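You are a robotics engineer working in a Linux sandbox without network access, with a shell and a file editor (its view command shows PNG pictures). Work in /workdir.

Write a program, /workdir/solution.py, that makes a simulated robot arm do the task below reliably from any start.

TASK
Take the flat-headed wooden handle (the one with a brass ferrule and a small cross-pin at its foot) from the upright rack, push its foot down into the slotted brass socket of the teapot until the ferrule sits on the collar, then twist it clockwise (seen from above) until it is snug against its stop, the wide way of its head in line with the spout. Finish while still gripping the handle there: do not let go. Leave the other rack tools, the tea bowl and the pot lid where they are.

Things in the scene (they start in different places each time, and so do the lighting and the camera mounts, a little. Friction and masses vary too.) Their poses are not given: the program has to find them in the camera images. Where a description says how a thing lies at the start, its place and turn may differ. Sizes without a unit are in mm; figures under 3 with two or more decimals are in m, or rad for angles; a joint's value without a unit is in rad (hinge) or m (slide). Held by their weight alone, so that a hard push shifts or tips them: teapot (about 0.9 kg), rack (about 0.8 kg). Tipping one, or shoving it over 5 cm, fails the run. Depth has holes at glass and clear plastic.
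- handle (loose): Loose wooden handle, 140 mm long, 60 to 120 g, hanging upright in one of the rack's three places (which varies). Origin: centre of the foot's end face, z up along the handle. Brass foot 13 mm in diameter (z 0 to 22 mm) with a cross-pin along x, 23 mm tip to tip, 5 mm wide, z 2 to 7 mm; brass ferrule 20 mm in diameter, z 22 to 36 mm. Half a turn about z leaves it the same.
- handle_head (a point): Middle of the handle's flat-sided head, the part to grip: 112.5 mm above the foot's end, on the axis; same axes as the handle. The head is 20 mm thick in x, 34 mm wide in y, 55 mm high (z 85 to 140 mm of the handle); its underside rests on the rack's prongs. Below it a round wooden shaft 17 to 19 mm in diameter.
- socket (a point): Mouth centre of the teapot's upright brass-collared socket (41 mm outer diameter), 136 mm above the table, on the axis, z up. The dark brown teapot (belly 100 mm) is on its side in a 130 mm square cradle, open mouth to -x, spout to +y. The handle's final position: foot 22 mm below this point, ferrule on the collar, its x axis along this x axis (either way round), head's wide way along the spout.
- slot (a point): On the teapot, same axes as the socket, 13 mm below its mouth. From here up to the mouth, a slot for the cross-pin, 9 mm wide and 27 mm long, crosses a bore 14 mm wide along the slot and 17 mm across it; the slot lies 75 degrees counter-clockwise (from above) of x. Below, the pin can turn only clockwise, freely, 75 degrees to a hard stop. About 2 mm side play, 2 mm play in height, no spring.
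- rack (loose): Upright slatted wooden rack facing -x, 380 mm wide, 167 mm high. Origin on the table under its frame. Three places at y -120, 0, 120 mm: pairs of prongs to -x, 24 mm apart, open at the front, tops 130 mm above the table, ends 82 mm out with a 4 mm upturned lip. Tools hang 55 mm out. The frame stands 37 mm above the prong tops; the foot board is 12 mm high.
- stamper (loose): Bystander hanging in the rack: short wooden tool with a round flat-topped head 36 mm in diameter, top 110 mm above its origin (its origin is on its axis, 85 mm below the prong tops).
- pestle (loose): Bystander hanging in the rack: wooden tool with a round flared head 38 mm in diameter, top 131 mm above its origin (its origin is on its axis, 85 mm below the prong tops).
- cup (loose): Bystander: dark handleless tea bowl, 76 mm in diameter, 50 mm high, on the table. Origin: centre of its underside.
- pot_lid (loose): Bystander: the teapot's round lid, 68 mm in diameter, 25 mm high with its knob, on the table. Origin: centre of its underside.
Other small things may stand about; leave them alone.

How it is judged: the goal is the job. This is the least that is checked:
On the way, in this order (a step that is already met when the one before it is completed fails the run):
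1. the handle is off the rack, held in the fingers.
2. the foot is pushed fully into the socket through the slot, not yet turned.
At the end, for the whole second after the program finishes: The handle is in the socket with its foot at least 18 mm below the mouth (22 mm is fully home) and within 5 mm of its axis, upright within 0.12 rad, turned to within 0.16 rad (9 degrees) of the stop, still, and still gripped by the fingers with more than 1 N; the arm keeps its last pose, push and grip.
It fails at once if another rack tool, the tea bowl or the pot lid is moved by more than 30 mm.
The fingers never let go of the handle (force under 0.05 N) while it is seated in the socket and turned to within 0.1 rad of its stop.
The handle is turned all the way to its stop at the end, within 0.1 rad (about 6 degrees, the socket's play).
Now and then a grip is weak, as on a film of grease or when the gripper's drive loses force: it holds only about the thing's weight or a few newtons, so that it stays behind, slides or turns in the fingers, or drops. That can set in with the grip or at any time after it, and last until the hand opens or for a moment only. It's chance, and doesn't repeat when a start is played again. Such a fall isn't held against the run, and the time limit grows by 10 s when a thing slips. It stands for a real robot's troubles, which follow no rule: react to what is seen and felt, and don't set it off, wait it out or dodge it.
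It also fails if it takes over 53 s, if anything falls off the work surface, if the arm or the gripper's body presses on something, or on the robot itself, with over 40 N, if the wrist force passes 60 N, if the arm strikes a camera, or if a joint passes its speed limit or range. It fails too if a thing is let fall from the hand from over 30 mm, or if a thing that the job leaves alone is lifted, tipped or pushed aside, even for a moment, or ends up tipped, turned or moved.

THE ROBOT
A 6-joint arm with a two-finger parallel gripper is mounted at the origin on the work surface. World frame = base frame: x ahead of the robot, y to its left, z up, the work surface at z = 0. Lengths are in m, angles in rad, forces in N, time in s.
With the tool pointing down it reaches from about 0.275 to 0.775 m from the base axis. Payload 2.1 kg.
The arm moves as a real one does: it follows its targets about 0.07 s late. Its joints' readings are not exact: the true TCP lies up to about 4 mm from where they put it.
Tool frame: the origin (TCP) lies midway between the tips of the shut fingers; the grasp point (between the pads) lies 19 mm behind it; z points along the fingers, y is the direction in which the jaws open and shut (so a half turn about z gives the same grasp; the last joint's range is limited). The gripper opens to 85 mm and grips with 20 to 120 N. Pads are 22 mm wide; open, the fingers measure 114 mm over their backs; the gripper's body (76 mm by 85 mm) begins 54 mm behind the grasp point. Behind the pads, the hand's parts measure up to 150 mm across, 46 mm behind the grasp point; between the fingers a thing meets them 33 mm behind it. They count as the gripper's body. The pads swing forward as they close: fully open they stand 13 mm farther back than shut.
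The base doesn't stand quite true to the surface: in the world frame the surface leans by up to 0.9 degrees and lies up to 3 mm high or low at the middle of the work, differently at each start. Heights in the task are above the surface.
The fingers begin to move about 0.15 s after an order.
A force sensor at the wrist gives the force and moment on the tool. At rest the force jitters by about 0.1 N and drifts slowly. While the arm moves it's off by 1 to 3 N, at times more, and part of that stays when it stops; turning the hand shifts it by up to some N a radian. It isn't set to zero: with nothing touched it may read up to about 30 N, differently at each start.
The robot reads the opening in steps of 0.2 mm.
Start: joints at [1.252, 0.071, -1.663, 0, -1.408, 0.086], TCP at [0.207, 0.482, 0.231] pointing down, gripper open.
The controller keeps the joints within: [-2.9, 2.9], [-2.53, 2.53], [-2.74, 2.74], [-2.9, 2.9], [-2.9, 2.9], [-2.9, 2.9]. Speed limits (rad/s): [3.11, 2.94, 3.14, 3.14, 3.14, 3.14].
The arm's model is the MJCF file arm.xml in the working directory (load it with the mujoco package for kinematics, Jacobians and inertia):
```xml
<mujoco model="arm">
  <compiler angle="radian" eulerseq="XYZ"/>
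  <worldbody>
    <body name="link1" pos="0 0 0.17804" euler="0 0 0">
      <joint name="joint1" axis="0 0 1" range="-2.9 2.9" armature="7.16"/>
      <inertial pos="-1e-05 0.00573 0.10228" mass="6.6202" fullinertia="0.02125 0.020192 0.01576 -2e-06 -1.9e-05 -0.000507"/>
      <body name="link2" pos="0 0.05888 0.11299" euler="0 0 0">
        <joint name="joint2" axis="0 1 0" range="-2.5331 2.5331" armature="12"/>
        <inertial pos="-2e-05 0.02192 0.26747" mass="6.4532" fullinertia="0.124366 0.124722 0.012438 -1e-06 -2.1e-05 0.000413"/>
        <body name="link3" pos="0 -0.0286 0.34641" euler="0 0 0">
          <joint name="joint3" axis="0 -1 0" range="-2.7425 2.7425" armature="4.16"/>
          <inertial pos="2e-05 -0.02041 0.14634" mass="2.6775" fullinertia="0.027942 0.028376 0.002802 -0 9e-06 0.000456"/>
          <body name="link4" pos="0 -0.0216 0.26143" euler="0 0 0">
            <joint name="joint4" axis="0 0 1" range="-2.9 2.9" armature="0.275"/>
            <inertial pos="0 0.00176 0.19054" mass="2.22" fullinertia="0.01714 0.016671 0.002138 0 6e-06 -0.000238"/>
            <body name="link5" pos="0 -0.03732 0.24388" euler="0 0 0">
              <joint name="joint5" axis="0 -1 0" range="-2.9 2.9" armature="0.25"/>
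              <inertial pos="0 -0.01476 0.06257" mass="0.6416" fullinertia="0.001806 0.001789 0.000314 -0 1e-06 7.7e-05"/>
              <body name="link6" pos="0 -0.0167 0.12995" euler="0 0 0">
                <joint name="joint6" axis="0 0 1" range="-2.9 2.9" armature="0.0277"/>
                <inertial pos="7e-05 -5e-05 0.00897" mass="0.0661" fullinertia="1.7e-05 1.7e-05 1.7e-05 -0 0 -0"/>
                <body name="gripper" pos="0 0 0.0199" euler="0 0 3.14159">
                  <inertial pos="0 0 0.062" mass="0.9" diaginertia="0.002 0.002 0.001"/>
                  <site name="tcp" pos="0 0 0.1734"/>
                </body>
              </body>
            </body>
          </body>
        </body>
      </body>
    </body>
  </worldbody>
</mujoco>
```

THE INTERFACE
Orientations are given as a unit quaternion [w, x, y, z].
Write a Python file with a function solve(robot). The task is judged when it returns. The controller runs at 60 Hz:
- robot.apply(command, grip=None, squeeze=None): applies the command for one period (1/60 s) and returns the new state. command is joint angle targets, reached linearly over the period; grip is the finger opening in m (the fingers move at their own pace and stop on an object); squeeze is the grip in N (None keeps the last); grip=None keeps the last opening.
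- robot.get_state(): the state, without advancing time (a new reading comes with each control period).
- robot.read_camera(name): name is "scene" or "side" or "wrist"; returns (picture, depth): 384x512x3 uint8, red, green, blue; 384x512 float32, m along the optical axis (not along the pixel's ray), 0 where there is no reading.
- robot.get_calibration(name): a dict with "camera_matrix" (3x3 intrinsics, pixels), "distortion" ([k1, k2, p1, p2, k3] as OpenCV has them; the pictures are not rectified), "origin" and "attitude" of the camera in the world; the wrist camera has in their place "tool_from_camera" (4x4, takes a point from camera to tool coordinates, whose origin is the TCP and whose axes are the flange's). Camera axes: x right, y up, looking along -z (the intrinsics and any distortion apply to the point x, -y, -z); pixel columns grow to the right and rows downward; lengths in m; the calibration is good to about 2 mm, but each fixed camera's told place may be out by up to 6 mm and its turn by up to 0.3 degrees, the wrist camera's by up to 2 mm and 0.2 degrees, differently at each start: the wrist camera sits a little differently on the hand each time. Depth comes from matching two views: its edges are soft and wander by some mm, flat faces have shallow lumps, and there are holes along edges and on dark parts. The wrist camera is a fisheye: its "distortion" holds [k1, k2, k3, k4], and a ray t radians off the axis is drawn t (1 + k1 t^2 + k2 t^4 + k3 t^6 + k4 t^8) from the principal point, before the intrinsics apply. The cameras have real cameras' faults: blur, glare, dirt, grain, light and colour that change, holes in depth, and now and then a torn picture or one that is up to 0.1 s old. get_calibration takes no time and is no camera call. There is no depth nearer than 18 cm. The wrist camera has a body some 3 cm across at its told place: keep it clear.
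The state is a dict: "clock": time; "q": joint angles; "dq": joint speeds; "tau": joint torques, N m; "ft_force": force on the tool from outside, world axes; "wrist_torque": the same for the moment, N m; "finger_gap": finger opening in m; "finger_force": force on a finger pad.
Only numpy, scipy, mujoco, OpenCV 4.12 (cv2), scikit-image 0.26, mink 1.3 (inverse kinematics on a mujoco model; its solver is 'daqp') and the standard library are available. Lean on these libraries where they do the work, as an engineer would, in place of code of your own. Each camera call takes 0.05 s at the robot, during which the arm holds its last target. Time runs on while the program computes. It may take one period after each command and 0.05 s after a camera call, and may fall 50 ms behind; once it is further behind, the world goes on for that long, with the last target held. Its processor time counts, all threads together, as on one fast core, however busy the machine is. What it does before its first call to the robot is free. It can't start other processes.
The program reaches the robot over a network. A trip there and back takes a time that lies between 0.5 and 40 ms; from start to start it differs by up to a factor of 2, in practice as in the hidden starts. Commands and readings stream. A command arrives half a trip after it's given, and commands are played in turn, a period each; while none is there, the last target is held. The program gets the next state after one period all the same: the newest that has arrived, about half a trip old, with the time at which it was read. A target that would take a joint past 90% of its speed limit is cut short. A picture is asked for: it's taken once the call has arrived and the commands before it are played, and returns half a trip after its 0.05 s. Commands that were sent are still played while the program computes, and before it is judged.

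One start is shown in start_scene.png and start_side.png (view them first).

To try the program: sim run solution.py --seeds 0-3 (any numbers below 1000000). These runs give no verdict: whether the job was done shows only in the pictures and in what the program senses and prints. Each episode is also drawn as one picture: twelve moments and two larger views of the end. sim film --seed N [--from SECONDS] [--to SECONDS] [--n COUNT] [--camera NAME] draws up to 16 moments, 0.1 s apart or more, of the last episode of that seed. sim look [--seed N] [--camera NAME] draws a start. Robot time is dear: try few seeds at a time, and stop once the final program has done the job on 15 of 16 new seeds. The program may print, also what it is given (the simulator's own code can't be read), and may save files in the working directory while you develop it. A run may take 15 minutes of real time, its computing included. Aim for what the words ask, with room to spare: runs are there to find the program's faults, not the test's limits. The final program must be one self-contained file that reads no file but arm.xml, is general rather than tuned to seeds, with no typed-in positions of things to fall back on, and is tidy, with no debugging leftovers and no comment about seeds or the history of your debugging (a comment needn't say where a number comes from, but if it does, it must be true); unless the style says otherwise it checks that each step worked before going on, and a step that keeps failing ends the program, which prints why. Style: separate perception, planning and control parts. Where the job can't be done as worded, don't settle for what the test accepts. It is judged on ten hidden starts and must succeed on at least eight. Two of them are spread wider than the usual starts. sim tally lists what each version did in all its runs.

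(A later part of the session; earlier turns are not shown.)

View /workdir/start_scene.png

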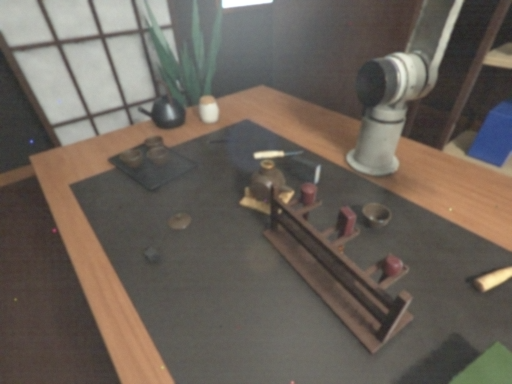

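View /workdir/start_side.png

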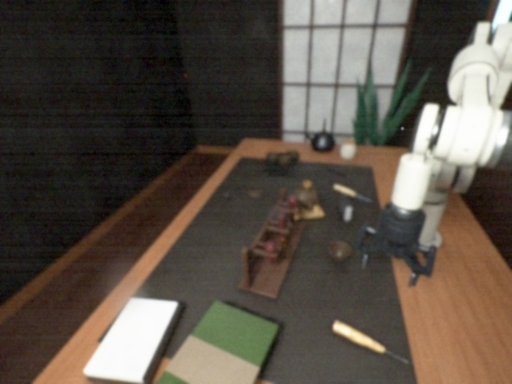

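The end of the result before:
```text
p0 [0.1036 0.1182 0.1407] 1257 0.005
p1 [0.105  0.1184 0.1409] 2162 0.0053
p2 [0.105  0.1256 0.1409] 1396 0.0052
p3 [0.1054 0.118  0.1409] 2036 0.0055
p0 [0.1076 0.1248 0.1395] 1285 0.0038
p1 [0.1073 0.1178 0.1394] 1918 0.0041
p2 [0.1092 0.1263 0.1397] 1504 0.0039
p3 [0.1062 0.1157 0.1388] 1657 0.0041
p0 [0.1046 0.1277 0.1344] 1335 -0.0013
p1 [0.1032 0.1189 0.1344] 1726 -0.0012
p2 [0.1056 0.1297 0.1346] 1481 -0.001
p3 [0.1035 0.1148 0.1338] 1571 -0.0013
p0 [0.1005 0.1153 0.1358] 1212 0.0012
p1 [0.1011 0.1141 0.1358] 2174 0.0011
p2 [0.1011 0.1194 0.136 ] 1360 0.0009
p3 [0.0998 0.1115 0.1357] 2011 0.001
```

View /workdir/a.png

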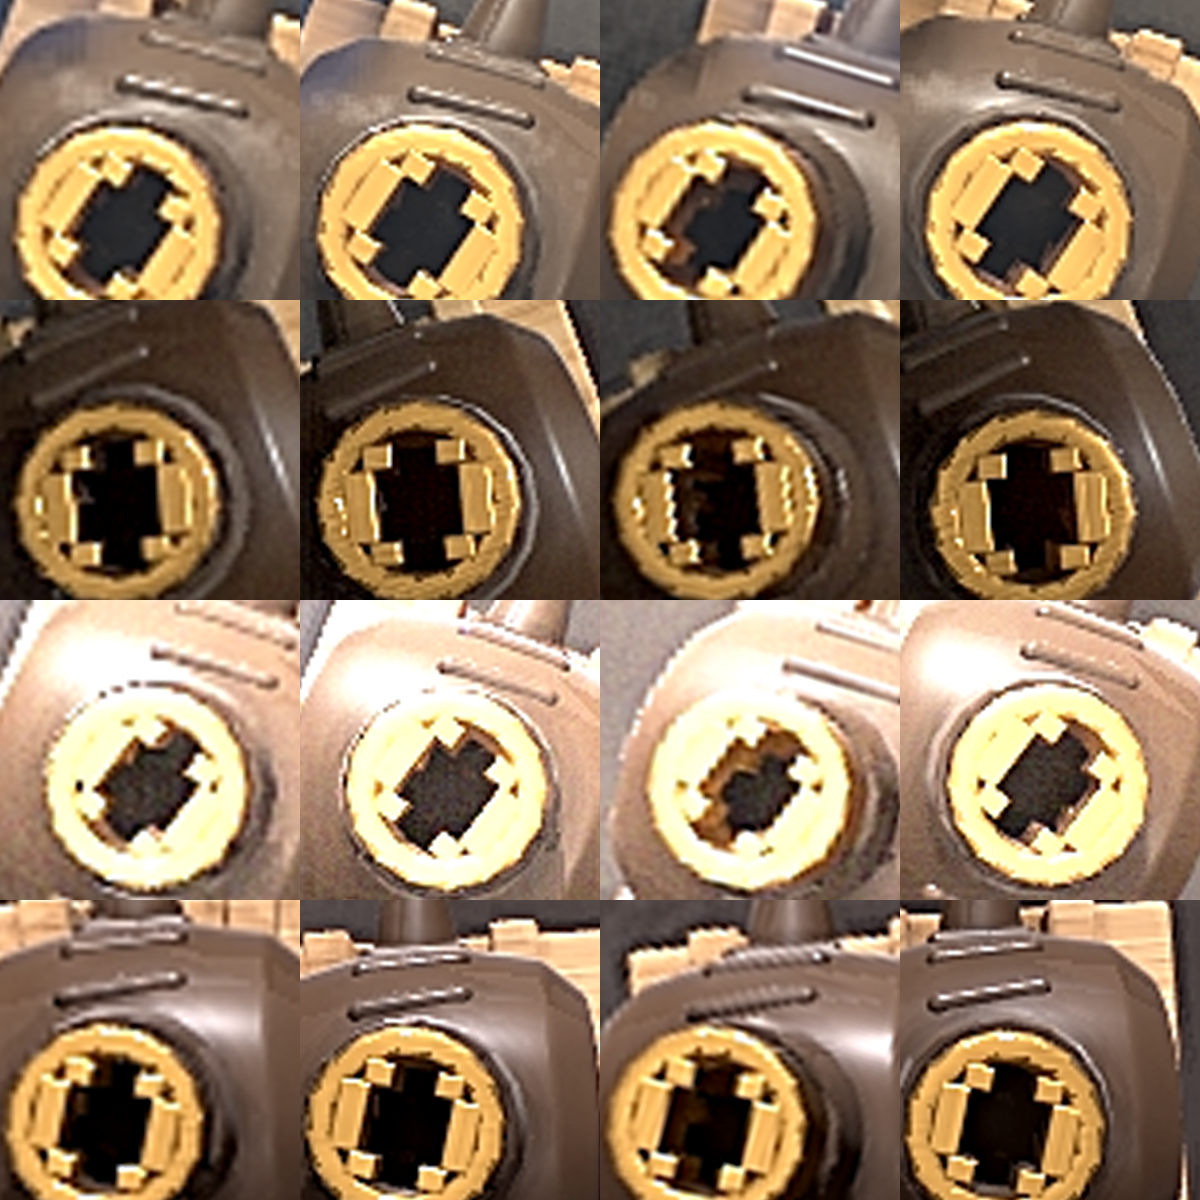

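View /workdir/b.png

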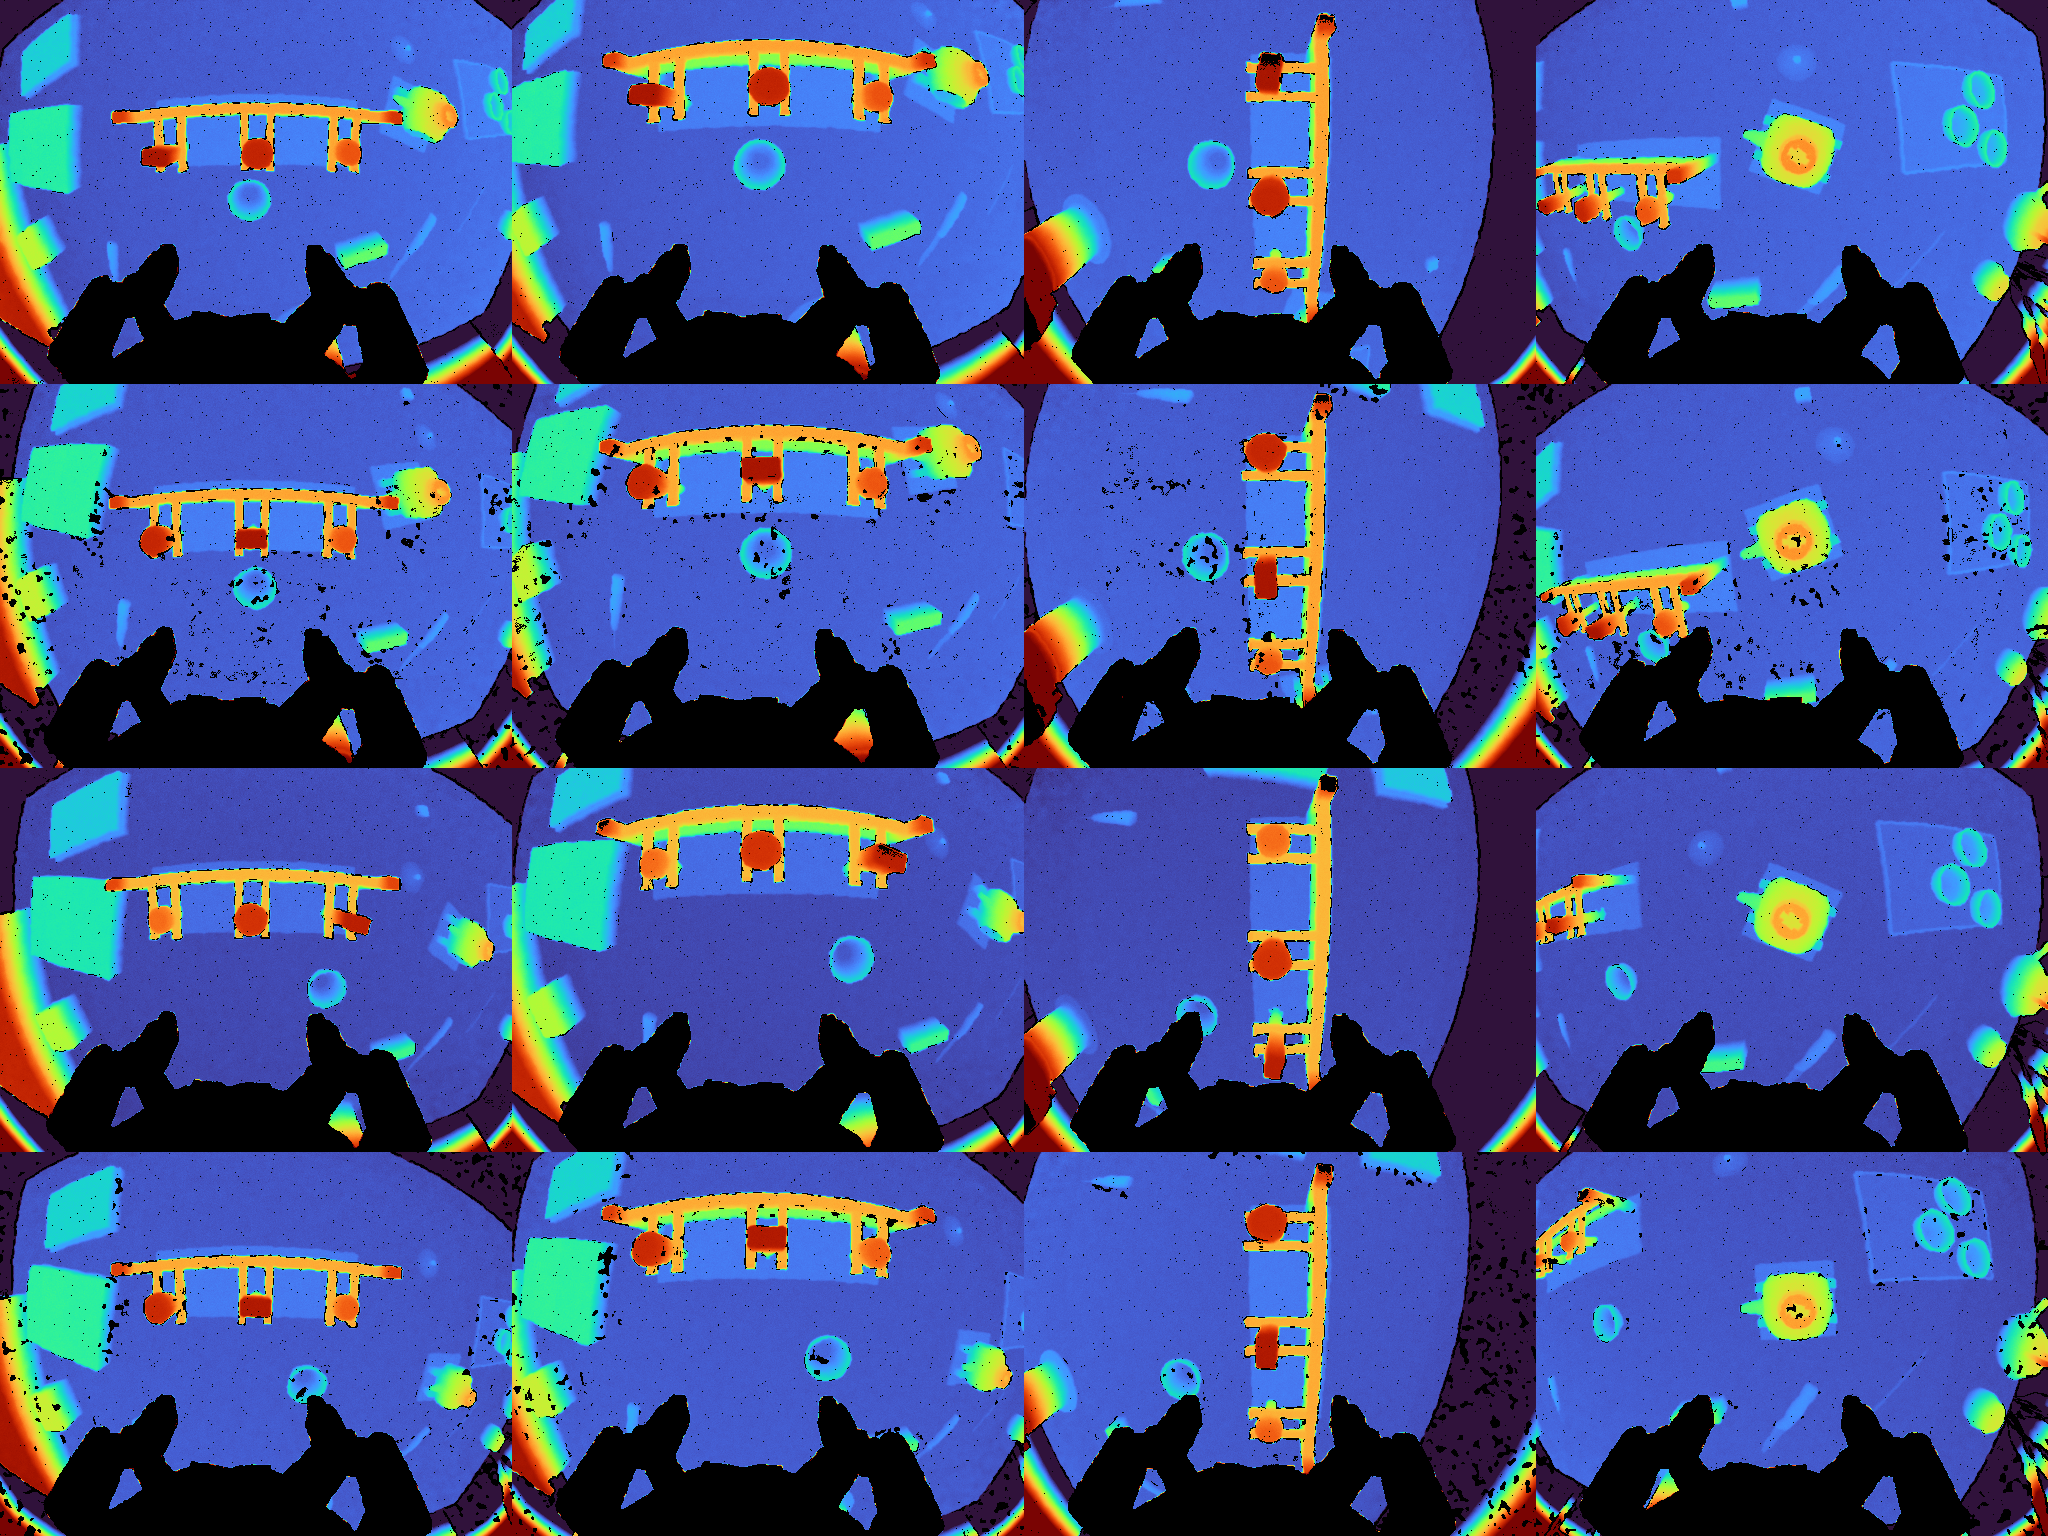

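```bash
cd /workdir; cat > p1.py <<'E'
"""Take the flat-headed handle from the rack, seat it in the teapot's socket and twist it to its stop.

Parts: geometry helpers, perception (pictures to poses), planning (poses to joint targets),
control (motions, guarded by force), and the job that strings them together.
Unless said otherwise, poses are in the table frame: the base frame tilted onto the work surface.
"""
import cv2
import mink
import mujoco
import numpy as np
from scipy import ndimage, optimize
from scipy.spatial.transform import Rotation

cv2.setNumThreads(1)

PERIOD = 1 / 60

# Dimensions from the task description (m, rad).
HANDLE_LENGTH = 0.140
HEAD_MIDDLE = 0.1125
HEAD_THICKNESS, HEAD_WIDTH, HEAD_HEIGHT = 0.020, 0.034, 0.055
SOCKET_HEIGHT = 0.136
SOCKET_DEPTH = 0.022
COLLAR_RADIUS = 0.0205
TWIST = np.radians(75)
PRONG_HEIGHT = 0.130
RACK_PLACES = [np.array([-0.055, y, 0.0]) for y in (-0.12, 0.0, 0.12)]
PAD_SETBACK = 0.019
UP = np.array([0.0, 0.0, 1.0])


class Failure(Exception):
    """A step cannot be done; the message says why."""


# ---------------------------------------------------------------- geometry

def rot_z(angle):
    return Rotation.from_rotvec(angle * UP).as_matrix()


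def pose(rotation, position):
    matrix = np.eye(4)
    matrix[:3, :3], matrix[:3, 3] = rotation, position
    return matrix


def transform(matrix, points):
    return np.asarray(points) @ matrix[:3, :3].T + matrix[:3, 3]


def shifted(matrix, offset):
    return pose(matrix[:3, :3], matrix[:3, 3] + offset)


def yaw_of(matrix):
    return np.arctan2(matrix[1, 0], matrix[0, 0])


def nearest_half_turn(angle, wanted):
    """The angle, give or take half turns, that lies nearest to `wanted`."""
    return wanted + (angle - wanted + np.pi / 2) % np.pi - np.pi / 2


# -------------------------------------------------------------- perception

class Lens:
    """A camera's projection, pinhole or fisheye. Camera axes: x right, y up, looking along -z."""

    def __init__(self, calibration):
        self.matrix = np.asarray(calibration["camera_matrix"], float)
        self.distortion = np.asarray(calibration["distortion"], float)
        self.fisheye = len(self.distortion) == 4
        pixels = np.mgrid[:384, :512][::-1].reshape(2, -1).T[:, None].astype(float)
        undistort = cv2.fisheye.undistortPoints if self.fisheye else cv2.undistortPoints
        flat = undistort(np.ascontiguousarray(pixels), self.matrix, self.distortion).reshape(384, 512, 2)
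        self.rays = np.dstack([flat[..., 0], -flat[..., 1], -np.ones((384, 512))])

    def project(self, points):
        project = cv2.fisheye.projectPoints if self.fisheye else cv2.projectPoints
        ahead = (points * [1, -1, -1]).reshape(1, -1, 3)
        pixels = project(ahead, np.zeros(3), np.zeros(3), self.matrix, self.distortion)[0]
        return pixels.reshape(points.shape[:-1] + (2,))


class View:
    """A picture and its depth, with the pose of the camera that took them."""

    def __init__(self, picture, depth, lens, camera_pose):
        self.picture, self.depth, self.lens, self.camera_pose = picture, depth, lens, camera_pose

    def points(self):
        seen = self.depth > 0
        return transform(self.camera_pose, self.lens.rays[seen] * self.depth[seen, None])

    def colours(self):
        """The colour of each of points()."""
        return self.picture[self.depth > 0]

    def pixels(self, points):
        return self.lens.project(transform(np.linalg.inv(self.camera_pose), points))

    def level_patch(self, centre, half_size, step):
        """The picture redrawn on the level plane through `centre`; rows run along y, columns along x."""
        count = int(round(half_size / step))
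        y, x = np.mgrid[-count:count + 1, -count:count + 1] * step
        pixels = self.pixels(centre + np.dstack([x, y, np.zeros_like(x)]))
        return cv2.remap(self.picture, pixels.astype(np.float32), None, cv2.INTER_LINEAR).astype(np.float32)


def within_reach(points):
    radius = np.hypot(points[:, 0], points[:, 1])
    return points[(radius > 0.2) & (radius < 0.85) & (points[:, 0] > 0.1)]


def find_table(points):
    """Pose of the work surface in the frame of `points`, where it must lie near z = 0."""
    points = within_reach(points[::7])
    plane = np.zeros(3)
    for tolerance in (0.03, 0.012, 0.006, 0.003, 0.003):
        terms = np.c_[points[:, :2], np.ones(len(points))]
        near = np.abs(terms @ plane - points[:, 2]) < tolerance
        if near.sum() < 300:
            return None
        plane = np.linalg.lstsq(terms[near], points[near, 2], rcond=None)[0]
    return pose(Rotation.from_rotvec([plane[1], -plane[0], 0]).as_matrix(), plane[2] * UP)


def height_map(points, corner, shape, cell):
    """Greatest height over each cell of a grid (rows along y, columns along x); 0 where nothing is seen."""
    column, row = np.round((points[:, :2] - corner) / cell).astype(int).T
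    inside = (row >= 0) & (row < shape[0]) & (column >= 0) & (column < shape[1])
    heights = np.zeros(shape, np.float32)
    np.maximum.at(heights, (row[inside], column[inside]), points[inside, 2])
    return heights


def find_rack(points):
    """Pose of the rack: its plan (rail and prongs) matched to whatever stands about as high as its prongs."""
    cell, corner = 0.005, np.array([0.0, -0.9])
    points = within_reach(points)
    points = points[(points[:, 2] > 0.115) & (points[:, 2] < 0.195)]
    tall = (height_map(points, corner, (360, 220), cell) > 0).astype(np.float32)
    y, x = np.mgrid[-44:45, -44:45] * cell
    best_score, best = 0.0, None
    for yaw in np.radians(np.arange(-70, 71, 2)):
        out, along = x * np.cos(yaw) + y * np.sin(yaw), y * np.cos(yaw) - x * np.sin(yaw)
        plan = (np.abs(out) < 0.009) & (np.abs(along) < 0.19)
        for place in RACK_PLACES:
            plan |= (out < 0) & (out > -0.08) & (np.abs(along - place[1]) < 0.022)
        surround = (out > -0.1) & (out < 0.04) & (np.abs(along) < 0.21)
        kernel = np.where(plan, 1.0, -0.5 * surround) / plan.sum()
        _, score, _, where = cv2.minMaxLoc(cv2.filter2D(tall, -1, kernel.astype(np.float32)))
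        if score > best_score:
            best_score, best = score, pose(rot_z(yaw), [*(corner + np.array(where) * cell), 0])
    return best if best_score > 0.3 else None


def find_pot(points, rack):
    """Rough place of the socket's mouth: the top of the belly-high mound that is not the rack."""
    cell, corner = 0.005, np.array([0.0, -0.9])
    points = within_reach(points)
    out, along, _ = transform(np.linalg.inv(rack), points).T
    points = points[~((out > -0.095) & (out < 0.025) & (np.abs(along) < 0.205))]
    heights = height_map(points, corner, (360, 220), cell)
    mound = ((heights > 0.085) & (heights < 0.15)) - 3.0 * (heights > 0.16)
    _, score, _, where = cv2.minMaxLoc(ndimage.gaussian_filter(mound, 0.025 / cell))
    near = points[np.linalg.norm(points[:, :2] - corner - np.array(where) * cell, axis=1) < 0.06]
    top = near[np.abs(near[:, 2] - SOCKET_HEIGHT) < 0.015]
    if score < 0.1 or len(top) < 10:
        return None
    return np.array([*np.median(top[:, :2], axis=0), SOCKET_HEIGHT])


def socket_brightness(x, y, slot_yaw):
    """The socket as seen from above: 1 on the brass, 0 in the hole and beside the collar, with soft edges."""
    def inside(margin):
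        return 0.5 + 0.5 * np.tanh(margin / 0.0007)

    along = np.abs(x * np.cos(slot_yaw) + y * np.sin(slot_yaw))
    across = np.abs(y * np.cos(slot_yaw) - x * np.sin(slot_yaw))
    radius = np.hypot(x, y)
    slot = np.minimum(0.0045 - across, 0.0145 - radius)
    bore = np.minimum(0.0085 - across, 0.007 - along)
    return inside(COLLAR_RADIUS - radius) * inside(-np.maximum(slot, bore))


def find_socket(view, guess, search=0.03):
    """Centre of the socket's mouth and the direction of its slot, looked for round `guess`."""
    points = view.points()
    near = np.linalg.norm(points[:, :2] - guess[:2], axis=1) < search + COLLAR_RADIUS
    collar = points[near & (np.abs(points[:, 2] - guess[2]) < 0.008), 2]
    if len(collar) < 50:
        return None
    centre = np.array([*guess[:2], np.percentile(collar, 70)])

    step = 0.001
    patch = view.level_patch(centre, search + 0.023, step)[..., :2].mean(axis=2)
    y, x = np.mgrid[-23:24, -23:24] * step
    mask = (np.hypot(x, y) < 0.023).astype(np.float32)
    matches = []
    for yaw in np.radians(np.arange(0, 180, 7.5)):
        scores = cv2.matchTemplate(patch, socket_brightness(x, y, yaw).astype(np.float32),
                                   cv2.TM_CCOEFF_NORMED, mask=mask)
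        _, score, _, where = cv2.minMaxLoc(np.nan_to_num(scores, posinf=0, neginf=0))
        matches.append((score, where, yaw))
    _, where, yaw = max(matches)
    centre[:2] += np.array(where) * step - search

    step = 0.0005
    y, x = np.mgrid[-46:47, -46:47] * step
    disc = np.hypot(x, y) < 0.023
    seen = view.level_patch(centre, 0.023, step)[..., :2].mean(axis=2)[disc]
    x, y = x[disc], y[disc]

    def misfit(p):
        return p[3] * socket_brightness(x - p[0], y - p[1], p[2]) + p[4] - seen

    fit = optimize.least_squares(misfit, [0, 0, yaw, np.ptp(seen), seen.min()], x_scale=[1e-3, 1e-3, 0.1, 50, 50])
    explained = 1 - np.var(fit.fun) / max(np.var(seen), 1.0)
    print("socket", (centre + [*fit.x[:2], 0]).round(4), np.degrees(fit.x[2]).round(1), round(explained, 2))  # DEV
    if explained < 0.5 or fit.x[3] <= 0:
        return None
    return pose(rot_z(fit.x[2]), centre + [*fit.x[:2], 0])


def find_handle_place(view, rack):
    """Index of the rack place whose tool stands as high as the handle does (the others are 9 and 30 mm lower)."""
    points = transform(np.linalg.inv(rack), view.points())
    tops = []
    for place in RACK_PLACES:
        near = np.all(np.abs(points[:, :2] - place[:2]) < [0.035, 0.03], axis=1)
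        heights = points[near & (points[:, 2] > PRONG_HEIGHT + 0.012) & (points[:, 2] < 0.21), 2]
        tops.append(np.percentile(heights, 85) if len(heights) > 40 else 0.0)
    print("tops", np.round(tops, 4))  # DEV
    index = int(np.argmax(tops))
    return index if tops[index] > PRONG_HEIGHT + HEAD_HEIGHT - 0.005 else None


def find_head(view, guess):
    """Pose of the middle of the upright handle's head (x across its flats); `guess` is near its top face."""
    points = view.points()
    near = np.linalg.norm(points[:, :2] - guess[:2], axis=1) < 0.04
    points = points[near & (np.abs(points[:, 2] - guess[2]) < 0.012)]
    if len(points) < 100:
        return None
    top = points[np.abs(points[:, 2] - np.percentile(points[:, 2], 70)) < 0.004]
    centre = np.array([*top[:, :2].mean(axis=0), np.median(top[:, 2])])
    variances, axes = np.linalg.eigh(np.cov(top[:, :2].T))
    sides = np.sqrt(12 * variances)
    yaw = np.arctan2(axes[1, 0], axes[0, 0])
    print("head", centre.round(4), np.degrees(yaw).round(1), sides.round(4))  # DEV
    if np.abs(sides - [HEAD_THICKNESS, HEAD_WIDTH]).max() > 0.007:
        return None
    return pose(rot_z(yaw), centre - HEAD_HEIGHT / 2 * UP)

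E
cat > p2.py <<'E'

# ---------------------------------------------------------------- planning

class Kinematics:
    """Forward and inverse kinematics of the TCP, in the base frame."""

    def __init__(self):
        model = mujoco.MjModel.from_xml_path("arm.xml")
        self.configuration = mink.Configuration(model)
        self.task = mink.FrameTask("tcp", "site", position_cost=1.0, orientation_cost=0.3)
        self.limits = [mink.ConfigurationLimit(model, min_distance_from_limits=0.03)]

    def forward(self, joints):
        self.configuration.update(joints)
        return self.configuration.get_transform_frame_to_world("tcp", "site").as_matrix()

    def inverse(self, target, start, rounds=30):
        """Joints near `start` that reach `target`, or None."""
        self.configuration.update(start)
        self.task.set_target(mink.SE3.from_matrix(target))
        for _ in range(rounds):
            step = mink.solve_ik(self.configuration, [self.task], 1.0, "daqp", 1e-5, limits=self.limits)
            self.configuration.integrate_inplace(step * min(1.0, 0.4 / (np.abs(step).max() + 1e-9)), 1.0)
            error = self.task.compute_error(self.configuration)
            if np.linalg.norm(error[:3]) < 2e-5 and np.linalg.norm(error[3:]) < 2e-4:
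                return self.configuration.q
        return None


def tool_down(position, yaw):
    """Tool pose pointing down, with its x axis (the camera's side) at `yaw`."""
    return pose(rot_z(yaw) @ np.diag([1.0, -1.0, -1.0]), position)


def camera_over(point, yaw, distance, tool_from_camera):
    """Tool pose, pointing down, that puts the wrist camera `distance` straight above `point`."""
    tool = tool_down(point + distance * UP, yaw)
    return shifted(tool, -tool[:3, :3] @ tool_from_camera[:3, 3])


def bearing(point):
    return np.arctan2(point[1], point[0])


def ease(fraction):
    """Minimum-jerk progress; its top speed is 1.875 times its mean."""
    return fraction ** 3 * (10 - 15 * fraction + 6 * fraction ** 2)


def straight_path(start, goal, speed, turn_rate):
    """Tool poses, one a period, along a straight line, at the given mean speeds at most."""
    travel = goal[:3, 3] - start[:3, 3]
    turn = Rotation.from_matrix(goal[:3, :3] @ start[:3, :3].T).as_rotvec()
    distance = np.linalg.norm(travel)
    duration = max(distance / speed, np.linalg.norm(turn) / turn_rate, 2.2 * np.sqrt(distance), 0.15)
    count = int(np.ceil(duration / PERIOD))
    for share in ease(np.arange(1, count + 1) / count):
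        yield pose(Rotation.from_rotvec(share * turn).as_matrix() @ start[:3, :3], start[:3, 3] + share * travel)


def joint_path(start, goal):
    """Joint targets, one a period, well within the speed limits."""
    turn = np.abs(goal - start)
    duration = max((turn / [0.9, 0.8, 0.8, 1.2, 1.2, 1.3]).max(), 1.2 * np.sqrt(turn[:5].max()), 0.3)
    count = int(np.ceil(duration / PERIOD))
    return start + ease(np.arange(1, count + 1) / count)[:, None] * (goal - start)


# ----------------------------------------------------------------- control

class Arm:
    """Moves the robot and reads its senses, in the table frame."""

    def __init__(self, robot, kinematics):
        self.robot, self.kinematics = robot, kinematics
        self.calibrations = {name: robot.get_calibration(name) for name in ("scene", "side", "wrist")}
        self.lenses = {name: Lens(calibration) for name, calibration in self.calibrations.items()}
        self.tool_from_camera = np.asarray(self.calibrations["wrist"]["tool_from_camera"])
        self.table = np.eye(4)
        self.state = robot.get_state()
        self.joints = np.array(self.state["q"])
        self.wrench_zero = np.zeros(6)

    def tool_pose(self, joints):
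        return np.linalg.inv(self.table) @ self.kinematics.forward(joints)

    def commanded(self):
        return self.tool_pose(self.joints)

    def measured(self):
        return self.tool_pose(self.state["q"])

    def wrench(self):
        """Force and moment on the tool since the last zeroing."""
        return np.r_[self.state["ft_force"], self.state["wrist_torque"]] - self.wrench_zero

    def look(self, name="wrist"):
        picture, depth = self.robot.read_camera(name)
        self.state = self.robot.get_state()
        if name == "wrist":
            camera = self.measured() @ self.tool_from_camera
        else:
            calibration = self.calibrations[name]
            attitude = Rotation.from_quat(calibration["attitude"], scalar_first=True).as_matrix()
            camera = np.linalg.inv(self.table) @ pose(attitude, calibration["origin"])
        return View(picture, depth, self.lenses[name], camera)

    def send(self, joints, **hand):
        self.joints = joints
        self.state = self.robot.apply(joints, **hand)

    def hold(self, seconds, **hand):
        for _ in range(max(1, round(seconds / PERIOD))):
            self.send(self.joints, **hand)

    def zero_wrench(self):
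        readings = []
        for _ in range(8):
            self.send(self.joints)
            readings.append(self.wrench())
        self.wrench_zero += np.mean(readings, axis=0)

    def step_to(self, tool):
        joints = self.kinematics.inverse(self.table @ tool, self.joints)
        if joints is None:
            raise Failure(f"the tool cannot reach {tool[:3, 3].round(3)}")
        self.send(joints)

    def move(self, tool, speed=0.2, turn_rate=1.0):
        """Straight move."""
        for waypoint in straight_path(self.commanded(), tool, speed, turn_rate):
            self.step_to(waypoint)

    def reach(self, tool):
        """Elbow-up joints for a tool pose, or None."""
        heading = bearing(tool[:3, 3])
        wrist = (heading - yaw_of(tool) + np.pi) % (2 * np.pi) - np.pi
        return self.kinematics.inverse(self.table @ tool, np.array([heading, 0.3, -1.5, 0, -1.34, np.clip(wrist, -2.8, 2.8)]))

    def travel(self, tool):
        """Joint move, for use above everything on the table."""
        goal = self.reach(tool)
        if goal is None:
            raise Failure(f"the tool cannot reach {tool[:3, 3].round(3)}")
        for joints in joint_path(self.joints, goal):
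            self.send(joints)

E
cat > p3.py <<'E'
def solve(robot):
    arm=Arm(robot,Kinematics()); TC=arm.tool_from_camera
    arm.table=find_table(arm.look('scene').points())
    P=arm.look('scene').points(); rack=find_rack(P); pot=find_pot(P,rack); print(rack[:3,3],yaw_of(rack),pot)
    arm.travel(camera_over(transform(rack,RACK_PLACES[1]),yaw_of(rack),.45,TC)); arm.hold(.3)
    v=arm.look(); t=find_table(v.points()); arm.table=arm.table@t; v=arm.look(); print(t.round(4))
    rack=find_rack(v.points()); print(rack[:3,3],yaw_of(rack))
    i=find_handle_place(v,rack); top=transform(rack,RACK_PLACES[i])+.185*UP
    arm.travel(camera_over(pot,0,.26,TC)); arm.hold(.3)
    s=find_socket(arm.look(),pot)
    yaw=nearest_half_turn(yaw_of(s)+np.pi/2,bearing(pot)+TWIST/2)
    arm.move(camera_over(s[:3,3],yaw,.22,TC)); arm.hold(.3)
    s=find_socket(arm.look(),s[:3,3],.01);s=find_socket(arm.look(),s[:3,3],.01)
    yaw=nearest_half_turn(yaw_of(s)+np.pi/2,yaw)
    arm.move(shifted(arm.commanded(),.05*UP))
    gy=nearest_half_turn(yaw_of(rack)+np.pi/2,bearing(top))
    arm.travel(camera_over(top,gy,.22,TC)); arm.hold(.3,grip=.05)
    h=find_head(arm.look(),top);h=find_head(arm.look(),top)
    g=tool_down(h[:3,3]-PAD_SETBACK*UP,nearest_half_turn(yaw_of(h)+np.pi/2,gy))
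    arm.move(shifted(g,.065*UP)); arm.move(g,.1); arm.hold(.2); arm.zero_wrench(); mark('close')
    arm.hold(.9,grip=0,squeeze=60); print(arm.state['finger_gap'],arm.state['finger_force'],arm.wrench().round(2)); arm.look()
    arm.move(shifted(g,.025*UP),.06); arm.hold(.3); arm.look(); print(arm.wrench().round(2))
    g=shifted(g,.025*UP-.055*rack[:3,0]); arm.move(g); arm.move(shifted(g,.13*UP)); arm.hold(.3); arm.look()
    a=tool_down(s[:3,3]+(HEAD_MIDDLE-PAD_SETBACK)*UP,yaw)
    arm.move(shifted(a,.06*UP),.25);arm.hold(.3); arm.look()
    arm.move(shifted(a,.008*UP));arm.hold(.3); arm.look(); arm.zero_wrench(); mark('ins')
    z=.008
    while z>-.03 and arm.wrench()[2]<6:
        z-=.012*PERIOD; arm.step_to(shifted(a,z*UP))
    arm.hold(.4); print('z',z,arm.wrench().round(2)); arm.look()
    if z<-.018:
        z+=.001; arm.move(shifted(a,z*UP)); arm.hold(.3); mark('twist'); m0=arm.wrench()[5]
        t=0
        while t<TWIST+.15 and arm.wrench()[5]-m0<.25:
            t+=PERIOD*(.6 if t<TWIST-.2 else .15); arm.step_to(tool_down(a[:3,3]+z*UP,yaw-t))
        arm.hold(.5); print('t',np.degrees(t),arm.wrench().round(2)); arm.look()
E
cat > harness.py <<'E'

import pickle as _pk, time as _tm
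_LOG={'states':[],'pics':[],'marks':[],'cal':{}}
def mark(n): _LOG['marks'].append((n,_LOG['states'][-1][0]['clock'] if _LOG['states'] else 0))
class _Rec:
    def __init__(s,r): s.r=r
    def apply(s,c,**k):
        if 'inject' in globals(): k=inject(s,c,k)
        st=s.r.apply(c,**k); _LOG['states'].append((st,np.array(c),k)); return st
    def get_state(s): return s.r.get_state()
    def get_calibration(s,n): _LOG['cal'][n]=s.r.get_calibration(n); return _LOG['cal'][n]
    def read_camera(s,n): return s.r.read_camera(n)
_look=Arm.look
def _look2(self,name='wrist'):
    v=_look(self,name); _LOG['pics'].append((name,v.picture,v.depth,v.camera_pose,self.state,self.measured())); return v
Arm.look=_look2
_solve=solve
def solve(robot):
    try: _solve(_Rec(robot))
    finally:
        f=f'data/run_{_tm.time()%1e5:.2f}.pkl'; _pk.dump(_LOG,open(f,'wb')); print(f)
E
cat p1.py p2.py p3.py harness.py > r.py; sim run r.py --seeds 0-2
```

```text
seed 0: ran (25.6 s, 1.97 s of it while the program computed)
  peaks (forces smoothed over 0.04 s; joint_speed as a share of its limit): {'wrist_N': 8.4, 'joint_speed': 0.74}
  printed:
    [0.605 0.235 0.   ] 0.0 [ 0.52584437 -0.237969    0.136     ]
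    [[ 1.      0.     -0.0026 -0.    ]
     [ 0.      1.      0.0028 -0.    ]
     [ 0.0026 -0.0028  1.     -0.0035]
     [ 0.      0.      0.      1.    ]]
    [0.605 0.235 0.   ] 0.0
    tops [0.1847 0.1758 0.1545]
    socket [ 0.5266 -0.2437  0.1355] 52.0 0.72
    socket [ 0.527  -0.2435  0.1358] 51.4 0.68
    socket [ 0.527  -0.2434  0.1358] 52.0 0.66
    head [0.5543 0.1124 0.1844] 168.2 [0.0176 0.0313]
    head [0.5543 0.1127 0.1844] 170.0 [0.0178 0.0313]
    0.019311 60.199012756347656 [ 0.27  0.14 -1.03  0.01 -0.   -0.01]
    [ 0.01  0.15 -0.98  0.01 -0.01 -0.  ]
    z -0.022999999999999965 [-1.53  0.58  9.24  0.13  0.44  0.  ]
    t 76.48986564996467 [-6.03 -4.32  8.97 -0.16  0.4   0.3 ]
    data/run_16985.76.pkl
seed 1: ran (24.47 s, 2.35 s of it while the program computed)
  peaks (forces smoothed over 0.04 s; joint_speed as a share of its limit): {'wrist_N': 8.86, 'joint_speed': 0.73}
  printed:
    [0.505 0.195 0.   ] 0.06981317007977318 [ 0.56524739 -0.10290538  0.136     ]
    [[ 1.     -0.      0.0027  0.    ]
     [-0.      1.      0.0041  0.    ]
     [-0.0027 -0.0041  1.      0.0052]
     [ 0.      0.      0.      1.    ]]
    [0.505 0.19  0.   ] 0.06981317007977318
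    tops [0.1546 0.1851 0.1756]
    socket [ 0.5606 -0.1089  0.1354] 94.8 0.71
    socket [ 0.5606 -0.1087  0.1355] 95.4 0.68
    socket [ 0.5605 -0.1088  0.1355] 95.2 0.67
    head [0.4482 0.1841 0.1845] -176.0 [0.0173 0.0321]
    head [0.4484 0.1838 0.1845] -176.2 [0.0174 0.0324]
    0.019311 59.907934069633484 [-0.   -0.07 -0.13  0.01  0.01  0.  ]
    [ 0.12 -0.12 -0.9  -0.   -0.   -0.  ]
    z -0.022999999999999965 [-1.38  0.08  9.71  0.06  0.36  0.  ]
    t 76.06014730361656 [-0.77  1.74  2.35 -0.37 -0.32  0.27]
    data/run_16987.24.pkl
seed 2: ran (25.64 s, 2.2 s of it while the program computed)
  peaks (forces smoothed over 0.04 s; joint_speed as a share of its limit): {'wrist_N': 8.62, 'joint_speed': 0.74}
  printed:
    [0.53  0.105 0.   ] -0.03490658503988659 [ 0.53815255 -0.212735    0.136     ]
    [[ 1.     -0.      0.0018  0.    ]
     [-0.      1.      0.0087  0.    ]
     [-0.0018 -0.0087  1.      0.0054]
     [ 0.      0.      0.      1.    ]]
    [0.535 0.095 0.   ] -0.06981317007977318
    tops [0.155  0.1758 0.1851]
    socket [ 0.534  -0.2253  0.1347] 55.1 0.85
    socket [ 0.534  -0.2244  0.1347] 55.7 0.73
    socket [ 0.5341 -0.2245  0.1347] 55.4 0.74
    head [0.487  0.2171 0.1851] 169.1 [0.0171 0.0309]
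    head [0.4872 0.2171 0.1851] 168.4 [0.0168 0.0314]
    0.019311 60.25516748428345 [ 0.14 -0.14 -0.49  0.    0.   -0.01]
    [ 0.2   0.09 -0.55  0.    0.01 -0.  ]
    z -0.022799999999999966 [-1.6   0.36  9.09  0.13  0.39  0.  ]
    t 78.63845738170521 [-0.26  1.73  8.16 -0.35 -0.1   0.24]
    data/run_16988.43.pkl
seed 0 drawn, picture: /workdir/pics/film_11_0.png
seed 1 drawn, picture: /workdir/pics/film_11_1.png
seed 2 drawn, picture: /workdir/pics/film_11_2.png
3 run
```

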